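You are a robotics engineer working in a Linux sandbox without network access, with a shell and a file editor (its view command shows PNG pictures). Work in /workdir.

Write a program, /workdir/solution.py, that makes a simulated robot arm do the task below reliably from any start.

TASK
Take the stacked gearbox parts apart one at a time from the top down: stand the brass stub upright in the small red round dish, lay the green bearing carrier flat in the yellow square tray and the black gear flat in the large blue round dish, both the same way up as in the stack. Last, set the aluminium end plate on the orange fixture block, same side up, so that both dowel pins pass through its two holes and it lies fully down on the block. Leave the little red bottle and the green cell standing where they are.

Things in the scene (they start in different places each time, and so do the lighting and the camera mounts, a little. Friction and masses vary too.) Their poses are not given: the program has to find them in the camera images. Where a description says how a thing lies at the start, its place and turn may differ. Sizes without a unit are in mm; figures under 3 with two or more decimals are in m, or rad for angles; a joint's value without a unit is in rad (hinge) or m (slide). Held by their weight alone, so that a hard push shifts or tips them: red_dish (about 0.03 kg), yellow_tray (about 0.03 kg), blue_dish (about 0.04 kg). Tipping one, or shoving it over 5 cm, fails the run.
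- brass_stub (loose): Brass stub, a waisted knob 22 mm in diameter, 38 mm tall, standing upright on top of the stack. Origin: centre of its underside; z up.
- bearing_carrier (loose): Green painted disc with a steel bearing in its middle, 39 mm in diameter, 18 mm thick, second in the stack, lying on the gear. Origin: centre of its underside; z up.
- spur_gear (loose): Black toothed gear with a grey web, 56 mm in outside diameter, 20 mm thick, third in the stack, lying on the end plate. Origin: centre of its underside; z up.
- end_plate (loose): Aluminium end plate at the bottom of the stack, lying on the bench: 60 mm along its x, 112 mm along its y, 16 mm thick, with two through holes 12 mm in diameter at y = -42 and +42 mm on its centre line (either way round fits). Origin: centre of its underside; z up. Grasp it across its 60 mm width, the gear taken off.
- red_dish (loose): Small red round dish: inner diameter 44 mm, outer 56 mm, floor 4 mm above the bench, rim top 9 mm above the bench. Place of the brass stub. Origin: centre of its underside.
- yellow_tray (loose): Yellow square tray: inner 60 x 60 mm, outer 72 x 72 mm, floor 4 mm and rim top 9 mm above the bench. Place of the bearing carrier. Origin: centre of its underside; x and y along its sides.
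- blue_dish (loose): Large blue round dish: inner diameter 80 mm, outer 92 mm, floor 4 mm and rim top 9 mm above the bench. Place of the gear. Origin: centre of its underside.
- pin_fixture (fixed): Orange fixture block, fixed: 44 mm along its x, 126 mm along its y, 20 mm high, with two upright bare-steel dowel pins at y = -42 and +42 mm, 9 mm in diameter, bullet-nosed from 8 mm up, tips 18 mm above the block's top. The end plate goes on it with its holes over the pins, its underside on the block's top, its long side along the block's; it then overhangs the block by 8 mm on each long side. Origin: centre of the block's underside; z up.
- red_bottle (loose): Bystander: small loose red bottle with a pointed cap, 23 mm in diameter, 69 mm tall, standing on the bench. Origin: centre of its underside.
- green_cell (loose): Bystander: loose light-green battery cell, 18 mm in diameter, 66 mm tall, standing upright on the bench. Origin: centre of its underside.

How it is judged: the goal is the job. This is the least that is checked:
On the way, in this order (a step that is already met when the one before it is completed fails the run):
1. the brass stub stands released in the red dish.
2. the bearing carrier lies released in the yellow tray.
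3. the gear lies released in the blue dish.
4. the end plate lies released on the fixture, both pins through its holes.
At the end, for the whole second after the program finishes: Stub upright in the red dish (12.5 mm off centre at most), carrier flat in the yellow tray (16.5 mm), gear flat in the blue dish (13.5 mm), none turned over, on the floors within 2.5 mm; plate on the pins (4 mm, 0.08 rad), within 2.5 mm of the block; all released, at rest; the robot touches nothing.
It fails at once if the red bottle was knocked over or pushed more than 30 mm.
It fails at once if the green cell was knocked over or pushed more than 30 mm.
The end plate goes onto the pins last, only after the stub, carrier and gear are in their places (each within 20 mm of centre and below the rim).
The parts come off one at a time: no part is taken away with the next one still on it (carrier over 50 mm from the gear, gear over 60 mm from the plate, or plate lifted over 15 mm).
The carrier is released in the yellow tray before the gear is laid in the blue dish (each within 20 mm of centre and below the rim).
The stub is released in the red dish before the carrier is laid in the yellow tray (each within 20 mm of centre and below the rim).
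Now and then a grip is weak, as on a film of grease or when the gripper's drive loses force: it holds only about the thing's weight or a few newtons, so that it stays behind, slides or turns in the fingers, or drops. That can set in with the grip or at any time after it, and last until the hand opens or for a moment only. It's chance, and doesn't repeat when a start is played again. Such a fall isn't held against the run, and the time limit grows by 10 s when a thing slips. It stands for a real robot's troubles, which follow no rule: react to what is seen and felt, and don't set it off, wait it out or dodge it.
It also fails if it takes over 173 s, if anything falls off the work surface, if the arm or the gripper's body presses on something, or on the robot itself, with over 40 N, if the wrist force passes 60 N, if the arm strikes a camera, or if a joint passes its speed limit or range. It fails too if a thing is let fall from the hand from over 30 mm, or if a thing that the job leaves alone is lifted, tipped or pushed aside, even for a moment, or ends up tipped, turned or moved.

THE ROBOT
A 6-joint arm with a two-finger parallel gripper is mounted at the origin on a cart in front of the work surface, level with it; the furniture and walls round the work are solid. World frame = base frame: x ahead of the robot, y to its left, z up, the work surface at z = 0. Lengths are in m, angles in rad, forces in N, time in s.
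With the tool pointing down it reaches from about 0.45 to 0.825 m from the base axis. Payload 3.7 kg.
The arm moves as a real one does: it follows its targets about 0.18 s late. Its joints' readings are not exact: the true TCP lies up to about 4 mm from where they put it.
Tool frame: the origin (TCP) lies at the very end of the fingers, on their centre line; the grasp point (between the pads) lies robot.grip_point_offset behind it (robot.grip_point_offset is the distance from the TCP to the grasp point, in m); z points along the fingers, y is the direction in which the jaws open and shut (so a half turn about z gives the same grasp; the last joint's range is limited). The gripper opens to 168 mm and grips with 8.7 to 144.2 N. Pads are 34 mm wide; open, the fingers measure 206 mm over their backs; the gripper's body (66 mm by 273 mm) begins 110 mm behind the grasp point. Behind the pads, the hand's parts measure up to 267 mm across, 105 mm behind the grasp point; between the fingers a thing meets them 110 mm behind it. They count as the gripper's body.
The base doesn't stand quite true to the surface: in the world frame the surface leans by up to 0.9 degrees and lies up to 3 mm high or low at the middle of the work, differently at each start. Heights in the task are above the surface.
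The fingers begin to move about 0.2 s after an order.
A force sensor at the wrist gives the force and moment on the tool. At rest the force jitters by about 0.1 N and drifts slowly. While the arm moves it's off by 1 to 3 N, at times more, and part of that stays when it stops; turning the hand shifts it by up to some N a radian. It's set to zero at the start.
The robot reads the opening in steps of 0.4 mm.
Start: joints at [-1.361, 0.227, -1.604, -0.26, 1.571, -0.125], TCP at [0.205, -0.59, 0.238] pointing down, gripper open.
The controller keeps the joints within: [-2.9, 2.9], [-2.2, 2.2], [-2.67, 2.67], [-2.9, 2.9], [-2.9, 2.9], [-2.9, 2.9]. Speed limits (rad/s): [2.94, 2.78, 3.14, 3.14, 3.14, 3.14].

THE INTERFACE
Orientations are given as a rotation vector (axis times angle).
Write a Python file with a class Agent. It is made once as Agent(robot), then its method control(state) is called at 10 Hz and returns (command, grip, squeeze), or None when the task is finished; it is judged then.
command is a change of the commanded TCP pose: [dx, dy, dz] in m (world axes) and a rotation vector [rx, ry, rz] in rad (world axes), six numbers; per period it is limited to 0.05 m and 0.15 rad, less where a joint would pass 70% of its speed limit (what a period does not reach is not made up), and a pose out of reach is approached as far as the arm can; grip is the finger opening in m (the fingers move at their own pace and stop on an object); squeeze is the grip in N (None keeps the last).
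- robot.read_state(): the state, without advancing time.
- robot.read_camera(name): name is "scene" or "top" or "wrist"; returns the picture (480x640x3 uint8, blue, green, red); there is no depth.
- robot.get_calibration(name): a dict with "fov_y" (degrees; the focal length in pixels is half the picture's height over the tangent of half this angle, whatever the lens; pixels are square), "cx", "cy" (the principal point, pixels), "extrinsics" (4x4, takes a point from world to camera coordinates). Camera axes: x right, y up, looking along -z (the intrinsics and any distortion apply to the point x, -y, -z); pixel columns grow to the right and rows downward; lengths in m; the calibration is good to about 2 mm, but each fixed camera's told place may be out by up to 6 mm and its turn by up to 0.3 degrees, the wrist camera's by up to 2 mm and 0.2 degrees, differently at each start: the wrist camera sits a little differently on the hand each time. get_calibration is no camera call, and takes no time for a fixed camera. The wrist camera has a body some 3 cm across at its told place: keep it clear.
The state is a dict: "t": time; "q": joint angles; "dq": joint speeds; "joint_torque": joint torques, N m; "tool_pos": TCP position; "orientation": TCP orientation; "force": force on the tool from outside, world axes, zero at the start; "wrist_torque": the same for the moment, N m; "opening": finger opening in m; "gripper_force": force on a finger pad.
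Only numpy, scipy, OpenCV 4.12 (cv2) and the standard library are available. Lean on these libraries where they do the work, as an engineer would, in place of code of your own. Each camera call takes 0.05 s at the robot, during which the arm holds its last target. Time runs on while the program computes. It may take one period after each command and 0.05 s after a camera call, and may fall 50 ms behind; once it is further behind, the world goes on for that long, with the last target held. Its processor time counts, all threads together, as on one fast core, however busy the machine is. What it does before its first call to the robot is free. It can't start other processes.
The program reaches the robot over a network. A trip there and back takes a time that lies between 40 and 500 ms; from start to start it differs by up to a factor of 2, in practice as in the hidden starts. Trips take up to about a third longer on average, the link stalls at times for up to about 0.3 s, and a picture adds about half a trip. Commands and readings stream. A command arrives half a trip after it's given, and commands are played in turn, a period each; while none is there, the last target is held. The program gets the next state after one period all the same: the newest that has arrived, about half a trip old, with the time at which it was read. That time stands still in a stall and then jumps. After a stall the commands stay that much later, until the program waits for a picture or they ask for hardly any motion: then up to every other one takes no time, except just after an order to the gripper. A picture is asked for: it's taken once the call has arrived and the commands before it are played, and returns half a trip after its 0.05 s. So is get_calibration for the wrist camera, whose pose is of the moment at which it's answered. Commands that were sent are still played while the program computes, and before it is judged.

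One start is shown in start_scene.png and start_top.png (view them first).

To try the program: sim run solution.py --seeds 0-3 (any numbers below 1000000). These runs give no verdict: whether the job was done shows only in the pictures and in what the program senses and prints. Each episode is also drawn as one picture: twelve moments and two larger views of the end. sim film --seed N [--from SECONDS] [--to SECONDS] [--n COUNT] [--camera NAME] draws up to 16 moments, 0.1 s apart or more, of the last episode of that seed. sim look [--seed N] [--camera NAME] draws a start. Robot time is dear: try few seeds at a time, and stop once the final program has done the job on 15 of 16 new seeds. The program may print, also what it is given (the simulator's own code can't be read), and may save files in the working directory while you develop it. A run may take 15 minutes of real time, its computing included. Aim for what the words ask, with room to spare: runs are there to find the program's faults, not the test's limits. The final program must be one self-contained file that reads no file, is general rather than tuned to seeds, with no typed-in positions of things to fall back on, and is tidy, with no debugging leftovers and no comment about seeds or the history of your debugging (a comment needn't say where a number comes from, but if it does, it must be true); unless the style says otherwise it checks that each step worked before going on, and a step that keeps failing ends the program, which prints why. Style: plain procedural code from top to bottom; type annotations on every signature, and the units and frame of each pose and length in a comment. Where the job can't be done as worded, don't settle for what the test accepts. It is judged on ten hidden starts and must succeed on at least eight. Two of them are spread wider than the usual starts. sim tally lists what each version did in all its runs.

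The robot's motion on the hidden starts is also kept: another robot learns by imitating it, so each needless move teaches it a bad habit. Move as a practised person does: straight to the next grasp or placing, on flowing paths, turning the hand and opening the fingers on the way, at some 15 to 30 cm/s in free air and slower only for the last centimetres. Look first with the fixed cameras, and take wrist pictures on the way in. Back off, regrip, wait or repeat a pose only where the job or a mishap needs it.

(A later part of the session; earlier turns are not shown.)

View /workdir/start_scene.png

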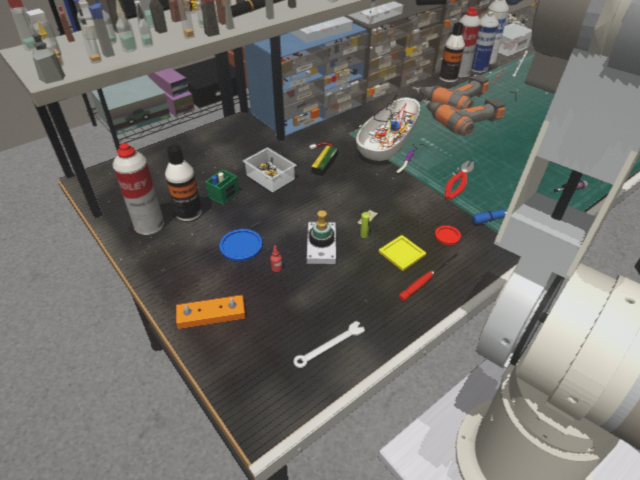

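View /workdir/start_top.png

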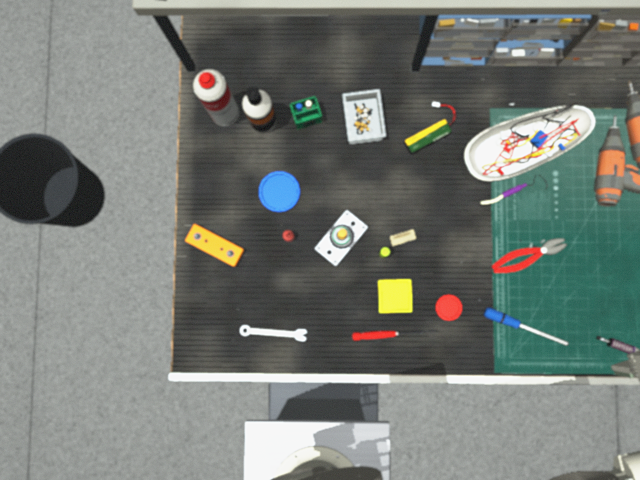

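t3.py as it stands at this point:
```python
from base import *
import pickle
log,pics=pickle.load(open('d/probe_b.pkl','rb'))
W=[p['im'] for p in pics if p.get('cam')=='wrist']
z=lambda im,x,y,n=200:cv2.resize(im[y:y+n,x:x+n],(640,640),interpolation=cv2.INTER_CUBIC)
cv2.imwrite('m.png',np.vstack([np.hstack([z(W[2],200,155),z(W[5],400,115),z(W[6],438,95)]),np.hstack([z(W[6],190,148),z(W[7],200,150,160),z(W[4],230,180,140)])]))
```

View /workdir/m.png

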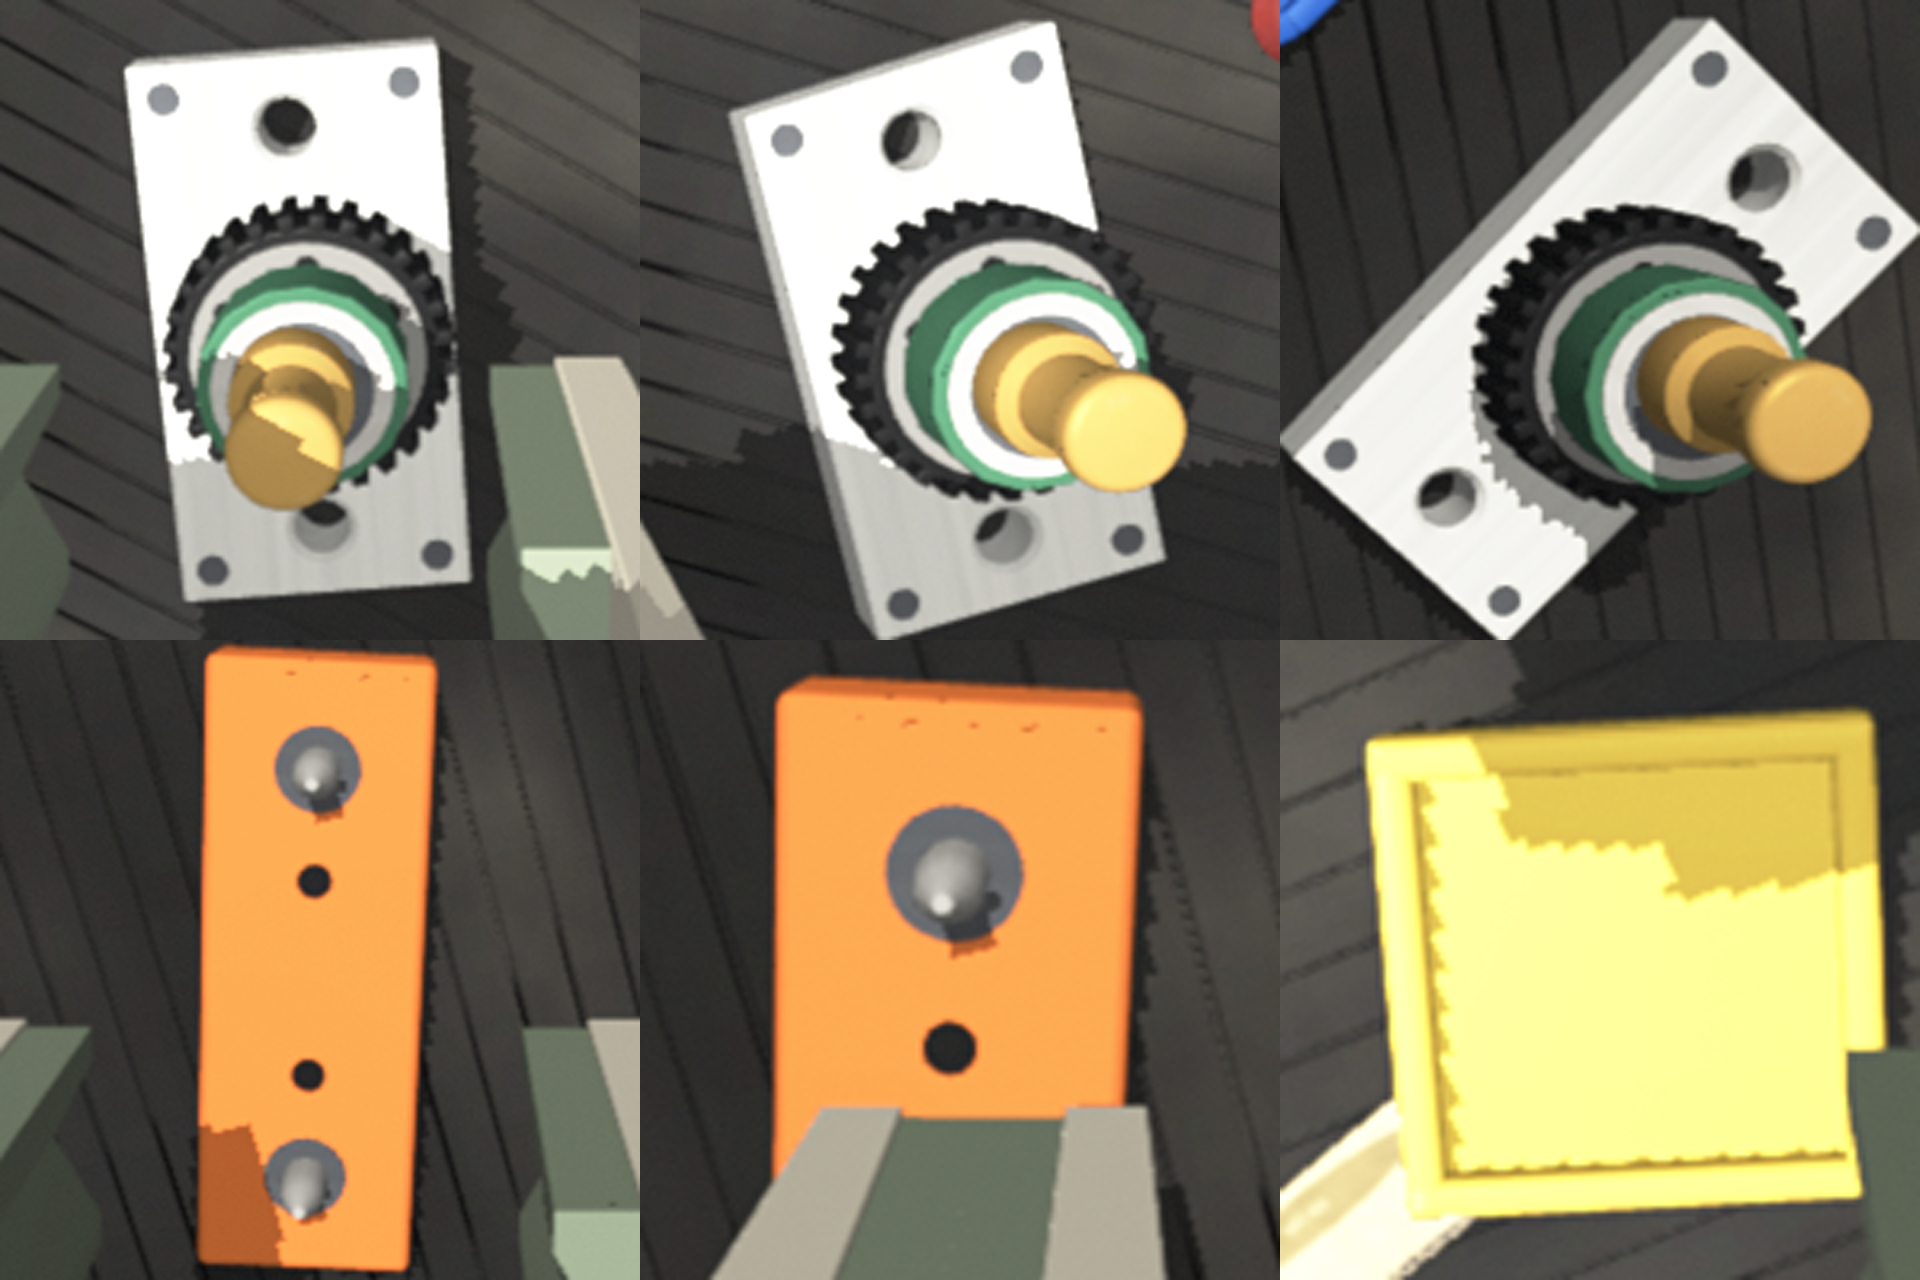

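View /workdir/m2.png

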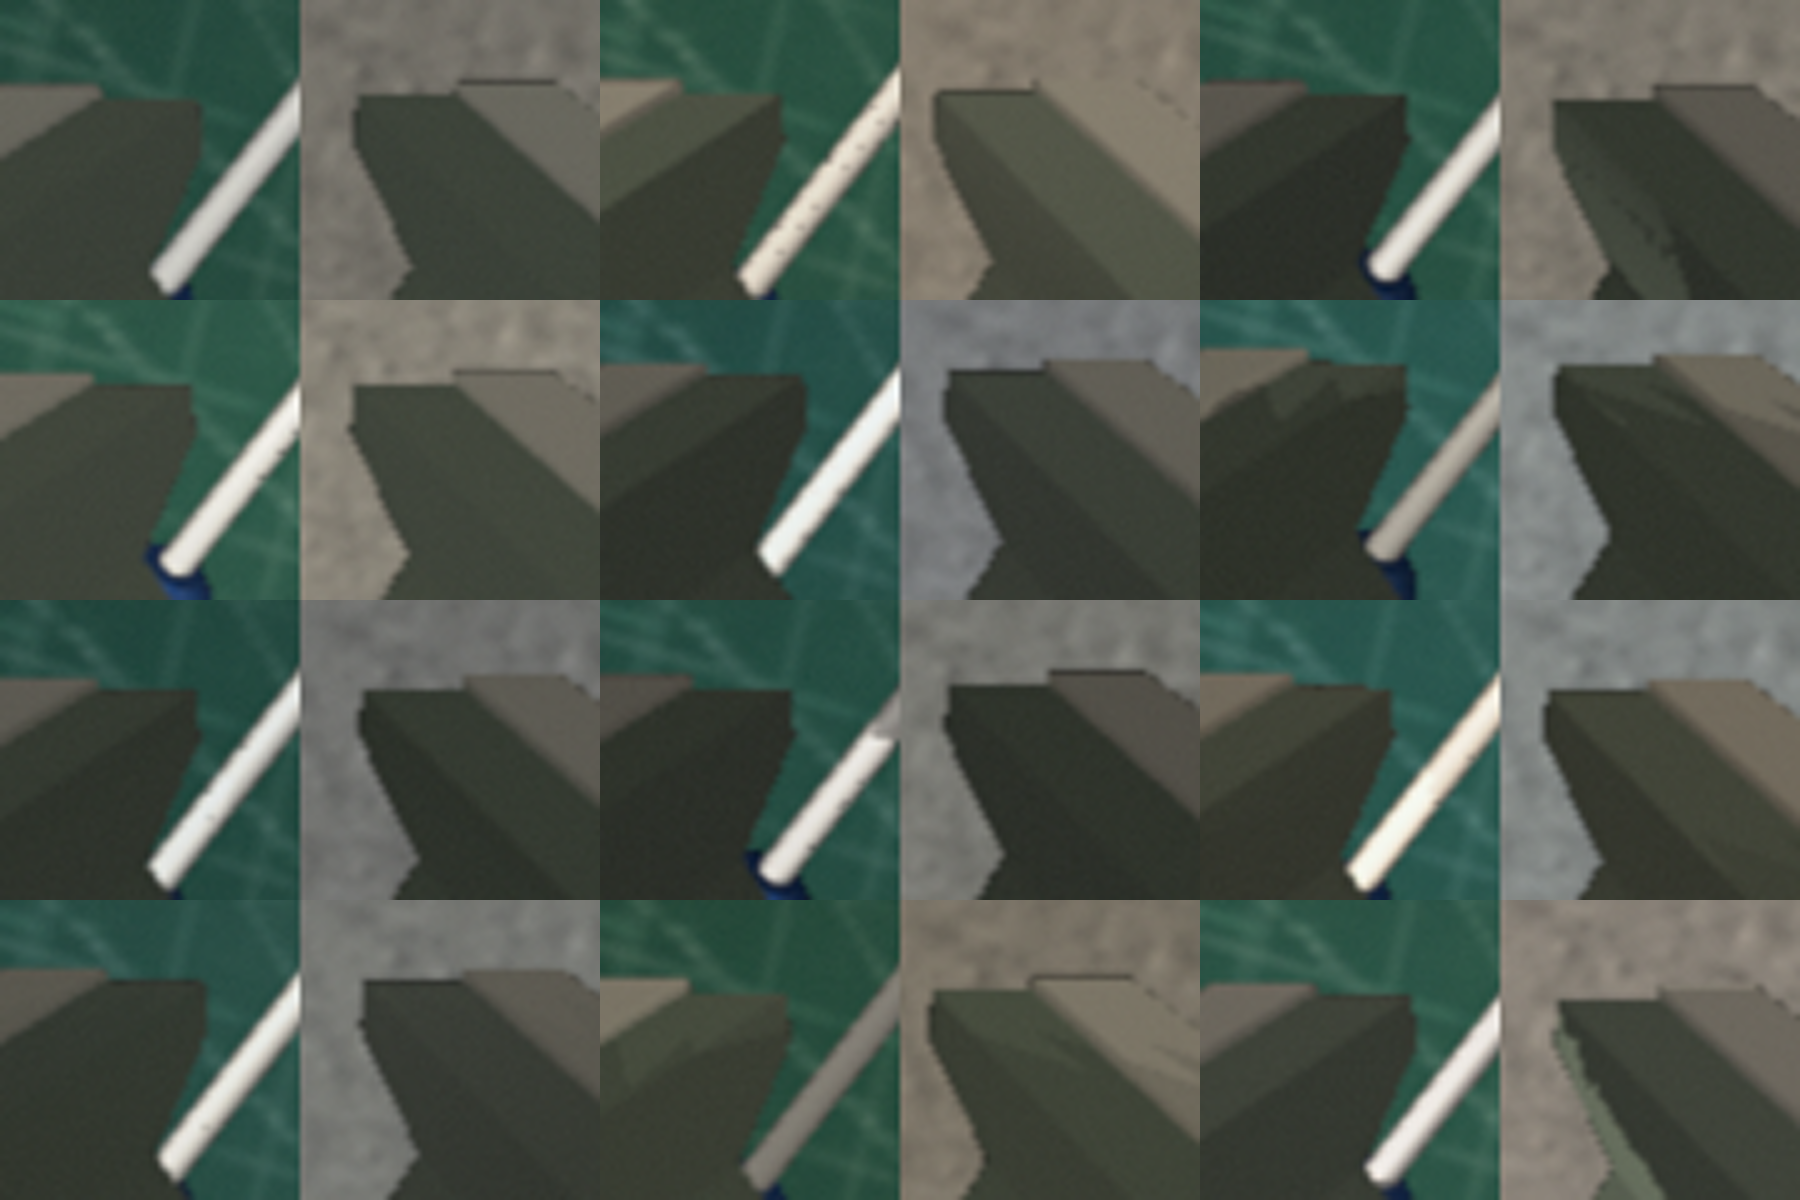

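```bash
cd /workdir; mkdir -p src; cat > src/a_head.py <<'E'
"""Takes the gearbox stack apart from the top down and puts each part in its place.

Frames: "world" is the robot's base frame. "tool" has its origin at the fingertips, z along the
fingers and y along the jaws' travel. A thing's own frame has its origin in the middle of its
underside, z up, and x along its long side. A "pose" is [x, y, z, yaw] in the world, a "hand pose"
is [x, y, z, yaw, pitch] of the TCP in the world, and a "frame" is a 4x4 matrix into the world.
Lengths are in m, angles in rad, forces in N and times in s.
"""

from collections.abc import Callable, Generator
from dataclasses import dataclass, field
from itertools import product
from typing import Any

import cv2
import numpy as np
from scipy.ndimage import gaussian_filter1d
from scipy.optimize import least_squares
from scipy.spatial.transform import Rotation

Array = np.ndarray
Command = tuple[Array, float, float]  # TCP step (m and rad, world axes), opening (m), squeeze (N)
Steps = Generator[Command, None, Any]


@dataclass(frozen=True)
class Shape:
    size: tuple[float, ...]  # m, own frame: (diameter,) or (length along x, width along y)
    height: float  # m


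SHAPES = {
    "stub": Shape((0.022,), 0.038),
    "carrier": Shape((0.039,), 0.018),
    "gear": Shape((0.056,), 0.020),
    "plate": Shape((0.112, 0.060), 0.016),
    "red dish": Shape((0.056,), 0.009),
    "tray": Shape((0.072, 0.072), 0.009),
    "blue dish": Shape((0.092,), 0.009),
    "fixture": Shape((0.126, 0.044), 0.038),
    "bottle": Shape((0.023,), 0.069),
    "cell": Shape((0.018,), 0.066),
}
PIN_X = 0.042  # m, own frame: the fixture's pins and the plate's holes, either side of the middle
BLOCK_TOP = 0.020  # m above the bench
DISH_FLOOR = 0.004  # m above the bench
E
cat > src/b_vision.py <<'E'


# ---------------------------------------------------------------- geometry and cameras

@dataclass
class View:
    image: Array  # blue, green, red
    focal: float  # px
    centre: Array  # px: the principal point
    frame: Array  # camera (x right, y down, z ahead) into the world, m
    hidden: Array  # true at the pixels that the hand or its load covers
    channels: dict[str, Array] = field(default_factory=dict)


def frame_of(position: Array, rotation: Rotation) -> Array:
    """The 4x4 frame at `position` (m, world) with that rotation."""
    frame = np.eye(4)
    frame[:3, :3], frame[:3, 3] = rotation.as_matrix(), position
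    return frame


def flat_frame(pose: Array) -> Array:
    """The frame of a thing that stands level at `pose` (m and rad, world)."""
    return frame_of(pose[:3], Rotation.from_euler("z", pose[3]))


def flat_pose(frame: Array) -> Array:
    """The pose (m and rad, world) of a frame, its tilt left out."""
    return np.append(frame[:3, 3], np.arctan2(frame[1, 0], frame[0, 0]))


def tilt_of(frame: Array) -> float:
    """The angle (rad) between a frame's z axis and the vertical."""
    return float(np.arccos(np.clip(frame[2, 2], -1, 1)))


def transform(frame: Array, points: Array) -> Array:
    """Points (m) given in `frame`, expressed in the world."""
    return points @ frame[:3, :3].T + frame[:3, 3]


def nearest_turn(angle: float, reference: float, period: float = np.pi) -> float:
    """`angle` plus the multiple of `period` that brings it nearest to `reference` (all rad)."""
    return reference + (angle - reference + period / 2) % period - period / 2


def camera_frame(calibration: dict[str, Any]) -> Array:
    """The camera's frame (x right, y down, z ahead; m, world)."""
    return np.linalg.inv(calibration["extrinsics"]) @ np.diag([1.0, -1.0, -1.0, 1.0])


def make_view(image: Array, calibration: dict[str, Any], frame: Array) -> View:
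    """A picture taken by a camera at `frame` (m, world)."""
    focal = image.shape[0] / 2 / np.tan(np.radians(calibration["fov_y"]) / 2)
    centre = np.array([calibration["cx"], calibration["cy"]])
    return View(image, focal, centre, frame, np.zeros(image.shape[:2], np.uint8))


def project(view: View, points: Array) -> Array:
    """The pixels (column, row) of points (m, world)."""
    local = (points - view.frame[:3, 3]) @ view.frame[:3, :3]
    return local[..., :2] / np.maximum(local[..., 2:], 1e-3) * view.focal + view.centre


def sample(image: Array, pixels: Array, outside: float = 0.0) -> Array:
    """The image's values at a two-dimensional array of pixels (column, row)."""
    return cv2.remap(image, pixels.astype(np.float32), None, cv2.INTER_LINEAR, borderValue=outside)


def outline(size: tuple[float, ...], spacing: float) -> tuple[Array, Array]:
    """Points (m, own frame, `spacing` m apart) and outward normals round a disc or rectangle."""
    if len(size) == 1:
        angles = np.linspace(0, 2 * np.pi, max(12, int(np.pi * size[0] / spacing)), endpoint=False)
        normals = np.column_stack([np.cos(angles), np.sin(angles)])
        return normals * size[0] / 2, normals
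    points, normals = [], []
    for axis, sign in product((0, 1), (1, -1)):
        normal, side = sign * np.eye(2)[axis], np.eye(2)[1 - axis]
        reach = size[1 - axis] / 2 - spacing
        for along in np.linspace(-reach, reach, int(2 * reach / spacing) + 1):
            points.append(normal * size[axis] / 2 + side * along)
            normals.append(normal)
    return np.array(points), np.array(normals)


def corners(shape: Shape) -> Array:
    """Points (m, own frame) whose convex hull is the shape."""
    if len(shape.size) == 1:
        rim = outline(shape.size, 0.005)[0]
    else:
        rim = np.array(list(product((-0.5, 0.5), repeat=2))) * shape.size
    return np.array([[x, y, z] for x, y in rim for z in (0.0, shape.height)])


def hide(view: View, points: Array) -> None:
    """Marks the pixels behind the convex hull of `points` (m, world), with a border, as hidden."""
    hull = cv2.convexHull(np.round(project(view, points)).astype(np.int32))
    cv2.fillConvexPoly(view.hidden, hull, 1)
    cv2.polylines(view.hidden, [hull], True, 1, 9)


# ---------------------------------------------------------------- finding things from above

# Least and greatest hue, least and greatest saturation, least value, on OpenCV's scales.
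COLOURS = {
    "red": (172, 7, 105, 255, 70),
    "blue": (96, 116, 90, 255, 80),
    "yellow": (23, 33, 110, 255, 110),
    "orange": (9, 30, 125, 255, 110),
    "white": (0, 180, 0, 55, 130),
    "lime": (32, 46, 95, 255, 110),
    "brass": (14, 29, 90, 255, 100),
}
# The colour of each thing seen from above, and the height (m above the bench) of that face.
FACES = {
    "plate": ("white", 0.016),
    "red dish": ("red", 0.006),
    "tray": ("yellow", 0.006),
    "blue dish": ("blue", 0.006),
    "fixture": ("orange", BLOCK_TOP),
    "bottle": ("red", 0.030),
    "cell": ("lime", 0.060),
}
MAP_CELL = 0.003  # m
MAP_XY = np.stack(np.meshgrid(np.arange(0.24, 0.92, MAP_CELL), np.arange(-0.52, 0.52, MAP_CELL),
                              indexing="ij"), axis=-1)  # m, world: a grid over the arm's reach
WORK_RADII = (0.38, 0.85)  # m from the base axis


def colour_mask(image: Array, colour: str) -> Array:
    """1 at the pixels of that colour, else 0."""
    hue, saturation, value = cv2.split(cv2.cvtColor(image, cv2.COLOR_BGR2HSV))
    first, last, palest, richest, darkest = COLOURS[colour]
    in_hue = (hue >= first) & (hue <= last) if first <= last else (hue >= first) | (hue <= last)
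    return (in_hue & (saturation >= palest) & (saturation <= richest)
            & (value >= darkest)).astype(np.float32)


def colour_map(view: View, colour: str, height: float) -> Array:
    """The colour mask laid out on MAP_XY at `height` (m, world)."""
    points = np.dstack([MAP_XY, np.full(MAP_XY.shape[:2], height)])
    return sample(colour_mask(view.image, colour), project(view, points))


def gap_to(size: tuple[float, ...], yaw: float | Array, offsets: Array) -> Array:
    """Signed distance (m) from a disc or rectangle turned by `yaw` (rad) to the points that lie
    `offsets` (m, world x and y) from its middle."""
    if len(size) == 1:
        return np.linalg.norm(offsets, axis=-1) - size[0] / 2
    x, y = offsets[..., 0], offsets[..., 1]
    along = np.abs(x * np.cos(yaw) + y * np.sin(yaw)) - size[0] / 2
    across = np.abs(y * np.cos(yaw) - x * np.sin(yaw)) - size[1] / 2
    return (np.hypot(np.maximum(along, 0), np.maximum(across, 0))
            + np.minimum(np.maximum(along, across), 0))


def find_from_above(view: View, name: str) -> tuple[Array, float]:
    """The pose (m and rad, world) at which a patch of the thing's colour best matches its outline,
    and the quality of the match, up to 1."""
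    size, (colour, height) = SHAPES[name].size, FACES[name]
    patches = colour_map(view, colour, height)
    radius = np.linalg.norm(MAP_XY, axis=-1)
    allowed = (radius > WORK_RADII[0]) & (radius < WORK_RADII[1])
    covered = 0.0  # m: the radius of the middle that other parts cover
    if name == "plate":
        covered = 0.033
        stub_tops = cv2.blur(colour_map(view, "brass", 0.085), (5, 5)) > 0.5
        allowed &= cv2.dilate(stub_tops.astype(np.uint8), np.ones((9, 9))) > 0
    cells = int(np.linalg.norm(size) / 2 / MAP_CELL) + 4
    steps = np.arange(-cells, cells + 1) * MAP_CELL
    offsets = np.stack(np.meshgrid(steps, steps, indexing="ij"), axis=-1)
    best_pose, best_score = np.zeros(4), -1.0
    for yaw in np.arange(0, symmetry(name), np.pi / 24) if len(size) == 2 else [0.0]:
        gap = gap_to(size, yaw, offsets)
        inside = (gap < 0) & (np.linalg.norm(offsets, axis=-1) >= covered)
        border = (gap > 0.002) & (gap < 0.010)
        scores = cv2.filter2D(patches, -1, inside / inside.sum() - border / border.sum()) * allowed
        cell = np.unravel_index(scores.argmax(), scores.shape)
        if scores[cell] > best_score:
            best_pose, best_score = np.array([*MAP_XY[cell], 0.0, yaw]), float(scores[cell])
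    return best_pose, best_score


def symmetry(name: str) -> float:
    """The turn (rad) after which a rectangular thing looks the same."""
    size = SHAPES[name].size
    return np.pi / 2 if size[0] == size[-1] else np.pi


# ---------------------------------------------------------------- fitting edge models

# Weights of blue, green and red that make each colour stand out.
CHANNELS = {
    "bright": (0.33, 0.34, 0.33),
    "dark": (-0.33, -0.34, -0.33),
    "red": (0.0, -1.0, 1.0),
    "blue": (1.0, 0.0, -1.0),
    "warm": (-1.0, 0.0, 1.0),
    "cold": (1.0, 0.0, -1.0),
    "green": (0.0, 1.5, -1.5),
}
MIN_SLOPE = 5.0  # grey levels per px for an edge to count


@dataclass(frozen=True)
class Edge:
    channel: str  # higher inside the edge than outside
    size: tuple[float, ...]  # m, own frame: a disc or rectangle
    top: float  # m, own frame: the edge's height
    foot: float | None = None  # m, own frame: its height where the side wall faces the camera
    middle: tuple[float, float] = (0.0, 0.0)  # m, own frame


EDGES = {
    "stub": [Edge("warm", (0.022,), 0.037, 0.001)],
    "carrier": [Edge("bright", (0.033,), 0.018), Edge("green", (0.039,), 0.017, 0.001)],
    "gear": [Edge("bright", (0.044,), 0.020)],
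    "plate": [Edge("bright", (0.112, 0.060), 0.016, 0.0),
              *(Edge("dark", (0.012,), 0.016, middle=(x, 0.0)) for x in (-PIN_X, PIN_X)),
              *(Edge("dark", (0.006,), 0.016, middle=xy)
                for xy in product((-0.049, 0.049), (-0.023, 0.023)))],
    "red dish": [Edge("red", (0.056,), 0.006, 0.001)],
    "tray": [Edge("warm", (0.072, 0.072), 0.007, 0.001)],
    "blue dish": [Edge("blue", (0.092,), 0.006, 0.001)],
    "fixture": [Edge("warm", (0.126, 0.044), 0.019, 0.001),
                *(Edge("cold", (0.016,), BLOCK_TOP, middle=(x, 0.0)) for x in (-PIN_X, PIN_X)),
                *(Edge("cold", (0.006,), BLOCK_TOP, middle=(x, 0.0)) for x in (-0.020, 0.020))],
}


@dataclass
class Fit:
    frame: Array  # own frame into the world, m
    covariance: Array  # of the pose (m and rad, world)
    support: float  # the share of the unhidden edge points that were found
    seen: float  # the share of all edge points that were found


def channel(view: View, name: str) -> Array:
    """The picture reduced to one of CHANNELS."""
    if name not in view.channels:
        view.channels[name] = view.image.astype(np.float32) @ np.float32(CHANNELS[name])
    return view.channels[name]


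def edge_points(view: View, edges: list[Edge], frame: Array, spacing: float
                ) -> tuple[Array, Array, Array]:
    """Points (m, own frame, `spacing` m apart) on the edges that a thing at `frame` (world) shows
    to the camera, with their outward normals in the picture and their channels."""
    eye = transform(np.linalg.inv(frame), view.frame[:3, 3])
    points, normals, names = [], [], []
    for edge in edges:
        rim, outward = outline(edge.size, spacing)
        rim = rim + edge.middle
        facing = np.sum((eye[:2] - rim) * outward, axis=1) > 0
        heights = np.where(facing, edge.top if edge.foot is None else edge.foot, edge.top)
        points.append(np.column_stack([rim, heights]))
        normals.append(np.column_stack([outward, np.zeros(len(rim))]))
        names += [edge.channel] * len(rim)
    points, normals = np.vstack(points), np.vstack(normals)
    here, beside, out = (project(view, transform(frame, points + 1e-3 * step))
                         for step in (0.0, np.cross(normals, [0, 0, 1]), normals))
    across = (beside - here) @ [[0, 1], [-1, 0]]
    across *= np.sign(np.sum(across * (out - here), axis=1, keepdims=True))
    return points, across / (np.linalg.norm(across, axis=1, keepdims=True) + 1e-9), np.array(names)


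def sample_channels(view: View, names: Array, pixels: Array) -> Array:
    """Each row of `pixels` (column, row) read from the channel named for that row."""
    values = np.zeros(pixels.shape[:2], np.float32)
    for name in set(names):
        values[names == name] = sample(channel(view, name), pixels[names == name])
    return values


def search_edges(view: View, edges: list[Edge], frame: Array, reach: float) -> Array:
    """`frame` (world) shifted sideways by up to `reach` (m) to where the edges match best."""
    points, normals, names = edge_points(view, edges, frame, 0.004)
    steps = np.arange(-reach, reach + 1e-6, max(0.001, reach / 80))
    shifts = np.array([[x, y, 0.0] for x in steps for y in steps])
    pixels = project(view, transform(frame, points)[:, None] + shifts)
    contrast = (sample_channels(view, names, pixels - 1.5 * normals[:, None])
                - sample_channels(view, names, pixels + 1.5 * normals[:, None]))
    shown = sample(view.hidden, pixels, 1) == 0
    scores = np.sum(np.tanh(contrast / 30) * shown, axis=0) / (shown.sum(axis=0) + 0.2 * len(points))
    shifted = frame.copy()
    shifted[:3, 3] += shifts[scores.argmax()]
    return shifted


def nudged(frame: Array, change: Array) -> Array:
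    """`frame` moved by change[:3] (m, world) and turned about its origin by change[3:6] (rad, about
    the world's z, x and y)."""
    result = frame.copy()
    result[:3, :3] = cv2.Rodrigues(change[[4, 5, 3]])[0] @ frame[:3, :3]
    result[:3, 3] += change[:3]
    return result


def fit_edges(view: View, edges: list[Edge], guess: Array, reach: float, height_sd: float = 0.02,
              tilt_sd: float = 0.003) -> Fit:
    """Fits a thing's edges to the picture. It lies within `reach` (m) sideways of the frame `guess`
    (world), whose height and tilt are good to `height_sd` (m) and `tilt_sd` (rad)."""
    start = search_edges(view, edges, guess, reach) if reach > 0 else guess
    # The unknowns are a change of pose, a tilt, and the px by which blur swells every outline.
    prior_sd = np.array([0.03, 0.03, height_sd, 0.2, tilt_sd, tilt_sd, 0.25])
    change = np.zeros(7)
    for half_width in (5.0, 3.0, 2.0):  # px either side of the expected edge
        frame = nudged(start, change)
        points, normals, names = edge_points(view, edges, frame, 0.0015)
        expected = project(view, transform(frame, points))
        offsets = np.arange(-half_width - 1.5, half_width + 1.6, 0.25)
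        pixels = expected[:, None] + offsets[:, None] * normals[:, None]
        slopes = -4 * gaussian_filter1d(sample_channels(view, names, pixels), 2.5, order=1)
        peak = slopes[:, 6:-6].argmax(axis=1) + 6
        before, top, after = (slopes[np.arange(len(peak)), peak + k] for k in (-1, 0, 1))
        shown = sample(view.hidden, pixels, 1).max(axis=1) == 0
        found = shown & (top > MIN_SLOPE) & (top >= before) & (top >= after)
        distance = offsets[peak] + 0.125 * (after - before) / np.maximum(2 * top - before - after, 1e-6)
        targets = (expected + distance[:, None] * normals)[found]
        points, normals = points[found], normals[found]

        def misses(unknowns: Array) -> Array:
            """The px by which each edge point misses what was found."""
            placed = project(view, transform(nudged(start, unknowns), points))
            return np.sum((placed - targets) * normals, axis=1) + unknowns[6]

        def residuals(unknowns: Array) -> Array:
            """Misses count less the larger they are. Neighbouring points' errors go together."""
            miss = misses(unknowns)
            softened = np.sign(miss) * np.sqrt(np.log1p((5 * miss / half_width) ** 2)) * half_width / 5
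            return np.concatenate([softened / 0.5, unknowns / prior_sd])

        solution = least_squares(residuals, change, x_scale=[1e-3] * 3 + [1e-2] * 3 + [1], max_nfev=8)
        change = solution.x
    matched = np.sum(np.abs(misses(change)) < 0.8)
    covariance = np.linalg.inv(solution.jac.T @ solution.jac)[:4, :4]
    return Fit(nudged(start, change), covariance, matched / max(shown.sum(), 1), matched / len(shown))
E
cat > tools.py <<'E'
import sys,pickle,time
exec(open('src/a_head.py').read()+open('src/b_vision.py').read())
np.set_printoptions(precision=4,suppress=True,linewidth=200)
def overlay(view,edges,frame,n=5,size=500):
    P,N,_=edge_points(view,edges,frame,0.0025);u=project(view,transform(frame,P))
    c=(u.max(0)+u.min(0))/2;k=size/((u.max(0)-u.min(0)).max()+24)
    M=np.array([[k,0,size/2-k*c[0]],[0,k,size/2-k*c[1]]])
    im=cv2.warpAffine(view.image,M,(size,size),flags=cv2.INTER_CUBIC)
    h=sample(view.hidden,u[None],1)[0]
    for p,hh in zip(u,h): cv2.circle(im,tuple(np.round((k*(p-c)+size/2)*16).astype(int)),20,(255,255,0) if hh else (255,0,255),-1,cv2.LINE_AA,4)
    return im
def grid(I,n,name='m.png'):
    I=list(I)+[np.zeros_like(I[0])]*(-len(I)%n)
    cv2.imwrite(name,np.vstack([np.hstack(I[k:k+n]) for k in range(0,len(I),n)]))
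E
cat > t4.py <<'E'
from tools import *
log,pics=pickle.load(open('d/probe_b.pkl','rb'))
v=make_view(pics[0]['im'],pics[0]['cal'],camera_frame(pics[0]['cal']))
T={};t=time.process_time()
for k in FACES:
    T[k],s=find_from_above(v,k)
    if k in EDGES:
        f=fit_edges(v,EDGES[k][:1],flat_frame(T[k]),0,0.001);print(k,T[k],round(s,2),flat_pose(f.frame),round(f.support,2));T[k]=flat_pose(f.frame)
print(time.process_time()-t)
for k,z in (('stub',.054),('carrier',.036),('gear',.016)): T[k]=T['plate']+[0,0,z,0]
I=[]
for k in EDGES:
  for p in pics[4:]:
    if p['cam']!='wrist':continue
    st=p['st'];tool=frame_of(st['tool_pos'],Rotation.from_rotvec(st['orientation']))
    v=make_view(p['im'],p['cal'],camera_frame(p['cal']));v.hidden[354:]=1
    for s in (1,-1): hide(v,transform(tool,np.array(list(product((-.017,.017),(s*st['opening']/2,s*(st['opening']/2+.019)),(0,-.11))))))
    u=project(v,T[k][:3])
    if not(0<u[0]<640 and 0<u[1]<350):continue
    t=time.process_time();f=fit_edges(v,EDGES[k],flat_frame(T[k]),.012)
    print(k,p['tag'],flat_pose(f.frame)*1000,'sd',np.sqrt(np.diag(f.covariance))*1000,round(f.support,2),round(f.seen,2),round(time.process_time()-t,3))
    if f.seen>.3 and sum(1 for a,_ in I if a==k)<2: I.append((k,overlay(v,EDGES[k],f.frame)))
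grid([i for _,i in I],4)
E
OMP_NUM_THREADS=1 python3 t4.py
```

View /workdir/m.png

```text
plate [0.585  0.044  0.     0.5236] 0.87 [ 0.5863  0.044  -0.0002  0.5905] 0.95
red dish [ 0.618 -0.07   0.     0.   ] 0.85 [ 0.6174 -0.0711  0.0001 -0.0001] 1.0
tray [ 0.588  -0.25    0.      1.1781] 0.88 [ 0.5874 -0.2489  0.0001  1.2198] 0.94
blue dish [0.528 0.161 0.    0.   ] 0.82 [ 0.5272  0.1612  0.0002 -0.0002] 1.0
fixture [0.423 0.053 0.    1.309] 0.8 [0.4242 0.0543 0.0002 1.2579] 1.0
1.107220845
stub plate [571.442   38.5602  26.2916 618.8127] sd [  1.2706   0.4246   4.5217 197.8266] 0.8 0.8 0.068
stub plate [572.5905  38.492   33.3486 585.7548] sd [  0.9672   0.3358   2.9576 199.6809] 0.72 0.72 0.063
stub red [582.1578  41.6001  53.493  590.5323] sd [  6.8277   9.868   18.4217 200.    ] 1.0 0.04 0.036
stub blue [576.6156  36.0022  40.4589 588.2131] sd [  0.2812   1.0992   2.3248 199.766 ] 0.76 0.76 0.065
stub fix [583.2143  37.2187  40.4737 592.0203] sd [  1.0013   0.7581   2.2816 197.934 ] 0.74 0.74 0.06
carrier plate [575.4224  38.0763  27.0039 595.041 ] sd [  0.7988   0.2699   3.0035 199.923 ] 0.72 0.72 0.076
carrier plate [575.4728  37.654   27.4992 593.9201] sd [  0.688    0.2392   2.2558 199.891 ] 0.72 0.72 0.069
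carrier red [574.949   41.002   31.3214 590.5336] sd [  4.444    6.6742  12.5976 200.    ] 1.0 0.09 0.067
carrier blue [576.8202  36.1629  27.5736 591.3033] sd [  0.2212   0.8757   1.9895 199.9099] 0.75 0.75 0.068
carrier fix [581.0742  36.8233  27.8654 589.5117] sd [  0.7578   0.5745   1.8837 199.9326] 0.79 0.79 0.071
carrier fix [578.8439  38.3262  31.8648 652.0298] sd [ 1.1585  0.8798  2.2154 90.856 ] 0.98 0.52 0.068
gear plate [580.1976  39.7583  22.9064 590.6162] sd [  0.6721   0.2374   2.6974 199.9995] 0.74 0.74 0.069
gear plate [580.3081  39.3831  21.7914 590.7462] sd [  0.5952   0.2147   2.082  199.9992] 0.75 0.75 0.065
gear red [582.507   32.6325  29.2385 590.4087] sd [  2.7475   4.292    8.4856 199.9999] 0.92 0.25 0.068
gear blue [578.9107  42.1917  21.4168 591.0482] sd [  0.2102   0.8399   2.0073 199.9837] 0.68 0.68 0.068
gear fix [576.6375  40.9866  21.0253 591.7202] sd [  0.7712   0.5758   1.9825 199.9796] 0.72 0.72 0.069
gear fix [576.7291  40.7253  17.4889 590.7898] sd [  0.6436   0.5017   1.3435 199.9994] 0.88 0.55 0.057
plate plate [575.7869  39.9508  -2.9498 593.6103] sd [0.1714 0.0795 0.6082 1.0591] 0.84 0.83 0.112
plate plate [576.2355  39.6494  -2.1975 595.0962] sd [0.1294 0.066  0.4233 0.991 ] 0.84 0.78 0.12
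plate red [577.1231  38.14     4.0621 592.626 ] sd [0.2219 0.4248 0.8407 1.786 ] 0.88 0.39 0.114
plate blue [576.3938  40.4458  -1.5772 593.8843] sd [0.0536 0.1481 0.3702 0.9428] 0.79 0.79 0.115
plate fix [577.1143  40.2098  -1.5089 591.9709] sd [0.1158 0.0787 0.2884 1.1194] 0.78 0.78 0.121
plate fix [576.9155  40.1153  -3.1016 592.6143] sd [0.1181 0.1374 0.3289 1.2897] 0.8 0.51 0.115
plate fix [577.8463  39.6537  -2.7566 591.612 ] sd [0.1679 0.2325 0.4884 1.4466] 0.83 0.42 0.11
red dish plate [608.2769 -72.8084   1.2986  -0.2897] sd [  0.3892   0.9782   2.5913 199.9895] 1.0 0.87 0.063
red dish plate [608.3791 -73.019    1.1109   1.3276] sd [  0.3545   0.8937   2.0847 199.9341] 0.98 0.89 0.07
red dish red [607.6805 -73.72     1.6262  -0.0305] sd [  0.5154   0.163    1.9739 199.9975] 1.0 0.97 0.049
red dish tray [605.3404 -65.609   -8.418   34.4843] sd [  0.3689   1.7021   2.5047 198.478 ] 0.78 0.67 0.067
red dish fix [608.8403 -73.874   -3.3631   0.063 ] sd [  1.2261   1.6028   2.9309 199.9997] 1.0 0.43 0.07
tray red [ 577.9538 -250.3265   -3.4091 1226.8114] sd [0.5434 0.7155 1.5796 1.6578] 0.99 0.97 0.088
tray tray [ 577.7528 -250.2125   -1.5551 1224.5882] sd [0.3559 0.2186 1.542  1.7626] 0.96 0.82 0.078
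blue dish plate [515.9565 157.4842   0.4254  -0.2677] sd [  0.6366   0.4043   1.6223 198.8644] 0.96 0.81 0.075
blue dish plate [515.439  157.5892  -0.6447  22.4973] sd [  0.5623   0.3668   1.2769 197.8728] 0.9 0.72 0.069
blue dish blue [517.3286 156.6581   2.6981   1.1273] sd [  0.3334   0.0544   1.224  199.8709] 1.0 0.86 0.074
blue dish fix [518.3363 156.3282   1.3935   0.1988] sd [  0.19     0.1128   1.1054 199.996 ] 1.0 0.65 0.066
blue dish fix [518.1567 156.3226  -0.1938   0.165 ] sd [  0.1563   0.0947   0.7461 199.9981] 1.0 0.56 0.07
fixture fix [ 416.411    49.6603   -4.0514 1260.7894] sd [0.0729 0.0884 0.339  0.6731] 0.98 0.98 0.112
fixture fix [ 416.0322   49.5812   -5.0348 1260.7115] sd [0.1458 0.1267 0.8121 2.0172] 0.98 0.41 0.109
fixture fix [ 416.4867   49.3069   -4.9446 1260.5436] sd [0.1597 0.1341 0.8049 2.0868] 0.99 0.37 0.111
```

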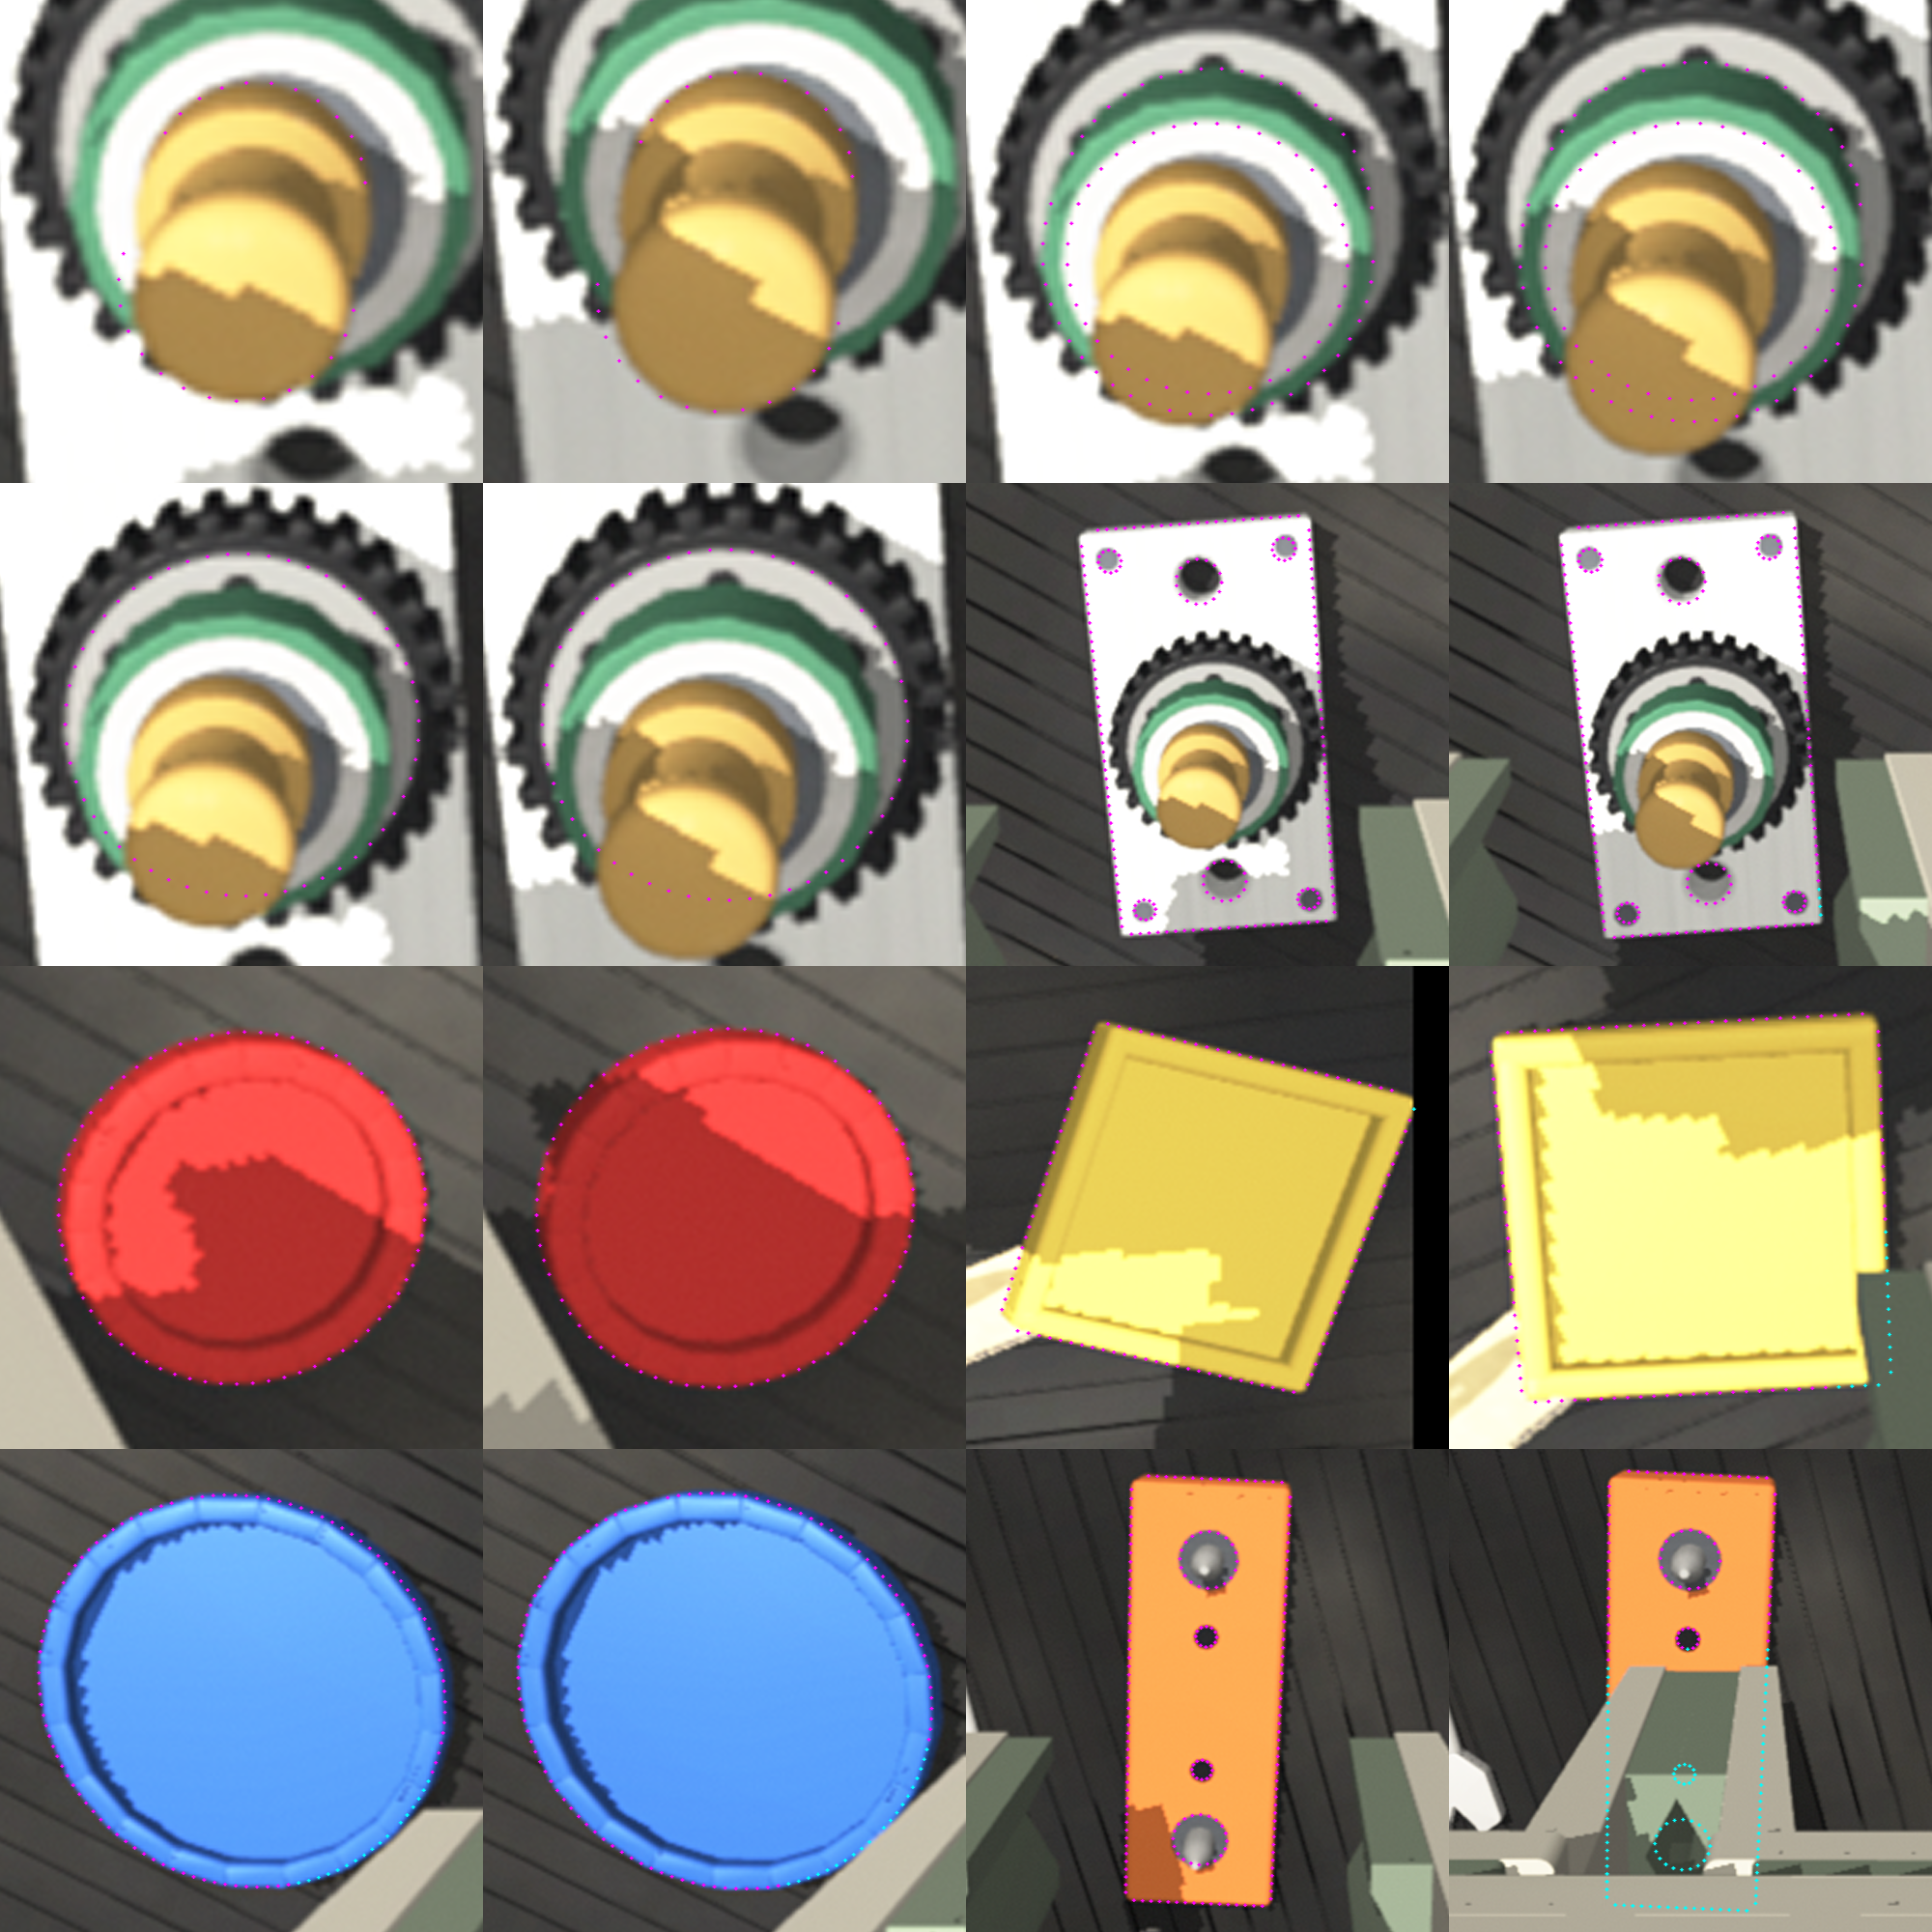

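```bash
cd /workdir; cat > t5.py <<'E'
from tools import *
log,pics=pickle.load(open('d/probe_b.pkl','rb'))
W=[p for p in pics if p.get('cam')=='wrist']
g=W[6]['im'].astype(np.float32).mean(2)
for x in (3,10,20,520,560,600,635): 
    c=g[372:392,x-2:x+3].mean(1);d=np.diff(c);k=d.argmax();print(x,372.5+(d[k-2:k+3]*np.arange(k-2,k+3)).sum()/d[k-2:k+3].sum())
for s in range(6):
  g=cv2.imread(f'looks/wrist_{s}.png').astype(np.float32).mean(2);L=[]
  for x in (80,120,160,200,290,330,370,430,470,520):
    c=g[372:392,x-4:x+5].mean(1);d=abs(np.diff(c));k=np.clip(d.argmax(),3,15);L.append(372.5+(d[k-2:k+3]*np.arange(k-2,k+3)).sum()/d[k-2:k+3].sum())
  print(np.round(L,2))
# bench edge in blue view
im=W[5]['im'].astype(np.float32).mean(2);P=[]
for y in range(3,350,4):
    x0=int(80-y*60/355);r=im[y,max(0,x0-12):x0+12];d=-np.diff(r);k=np.clip(d.argmax(),2,len(d)-3);P.append((y,max(0,x0-12)+(d[k-2:k+3]*np.arange(k-2,k+3)).sum()/d[k-2:k+3].sum()))
P=np.array(P);c=np.polyfit(P[:,0],P[:,1],2);print(c,'sag px',c[0]*175**2,np.std(np.polyval(c,P[:,0])-P[:,1]))
E
python3 t5.py
```

```text
3 380.35904296966845
10 380.252120932466
20 380.8601286595644
520 381.58049000734604
560 381.62187501862644
600 381.7699581569437
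635 381.8018493169789
[381.95 381.68 381.58 381.72 381.43 381.21 381.12 381.48 381.36 380.77]
[379.4  379.37 379.56 379.43 379.21 379.2  379.17 375.77 375.66 379.07]
[380.42 380.57 380.71 380.95 381.17 381.2  381.13 381.37 381.39 381.45]
[376.42 376.41 376.41 376.62 376.44 375.96 376.15 376.34 376.03 376.15]
[388.93 389.09 388.04 389.02 388.6  388.7  388.65 388.68 388.57 375.84]
[385.8  385.01 380.17 386.85 386.86 381.78 386.9  386.83 386.88 385.91]
[ 0.     -0.1786 80.9569] sag px 0.20092233177742402 0.2687270510323457
```

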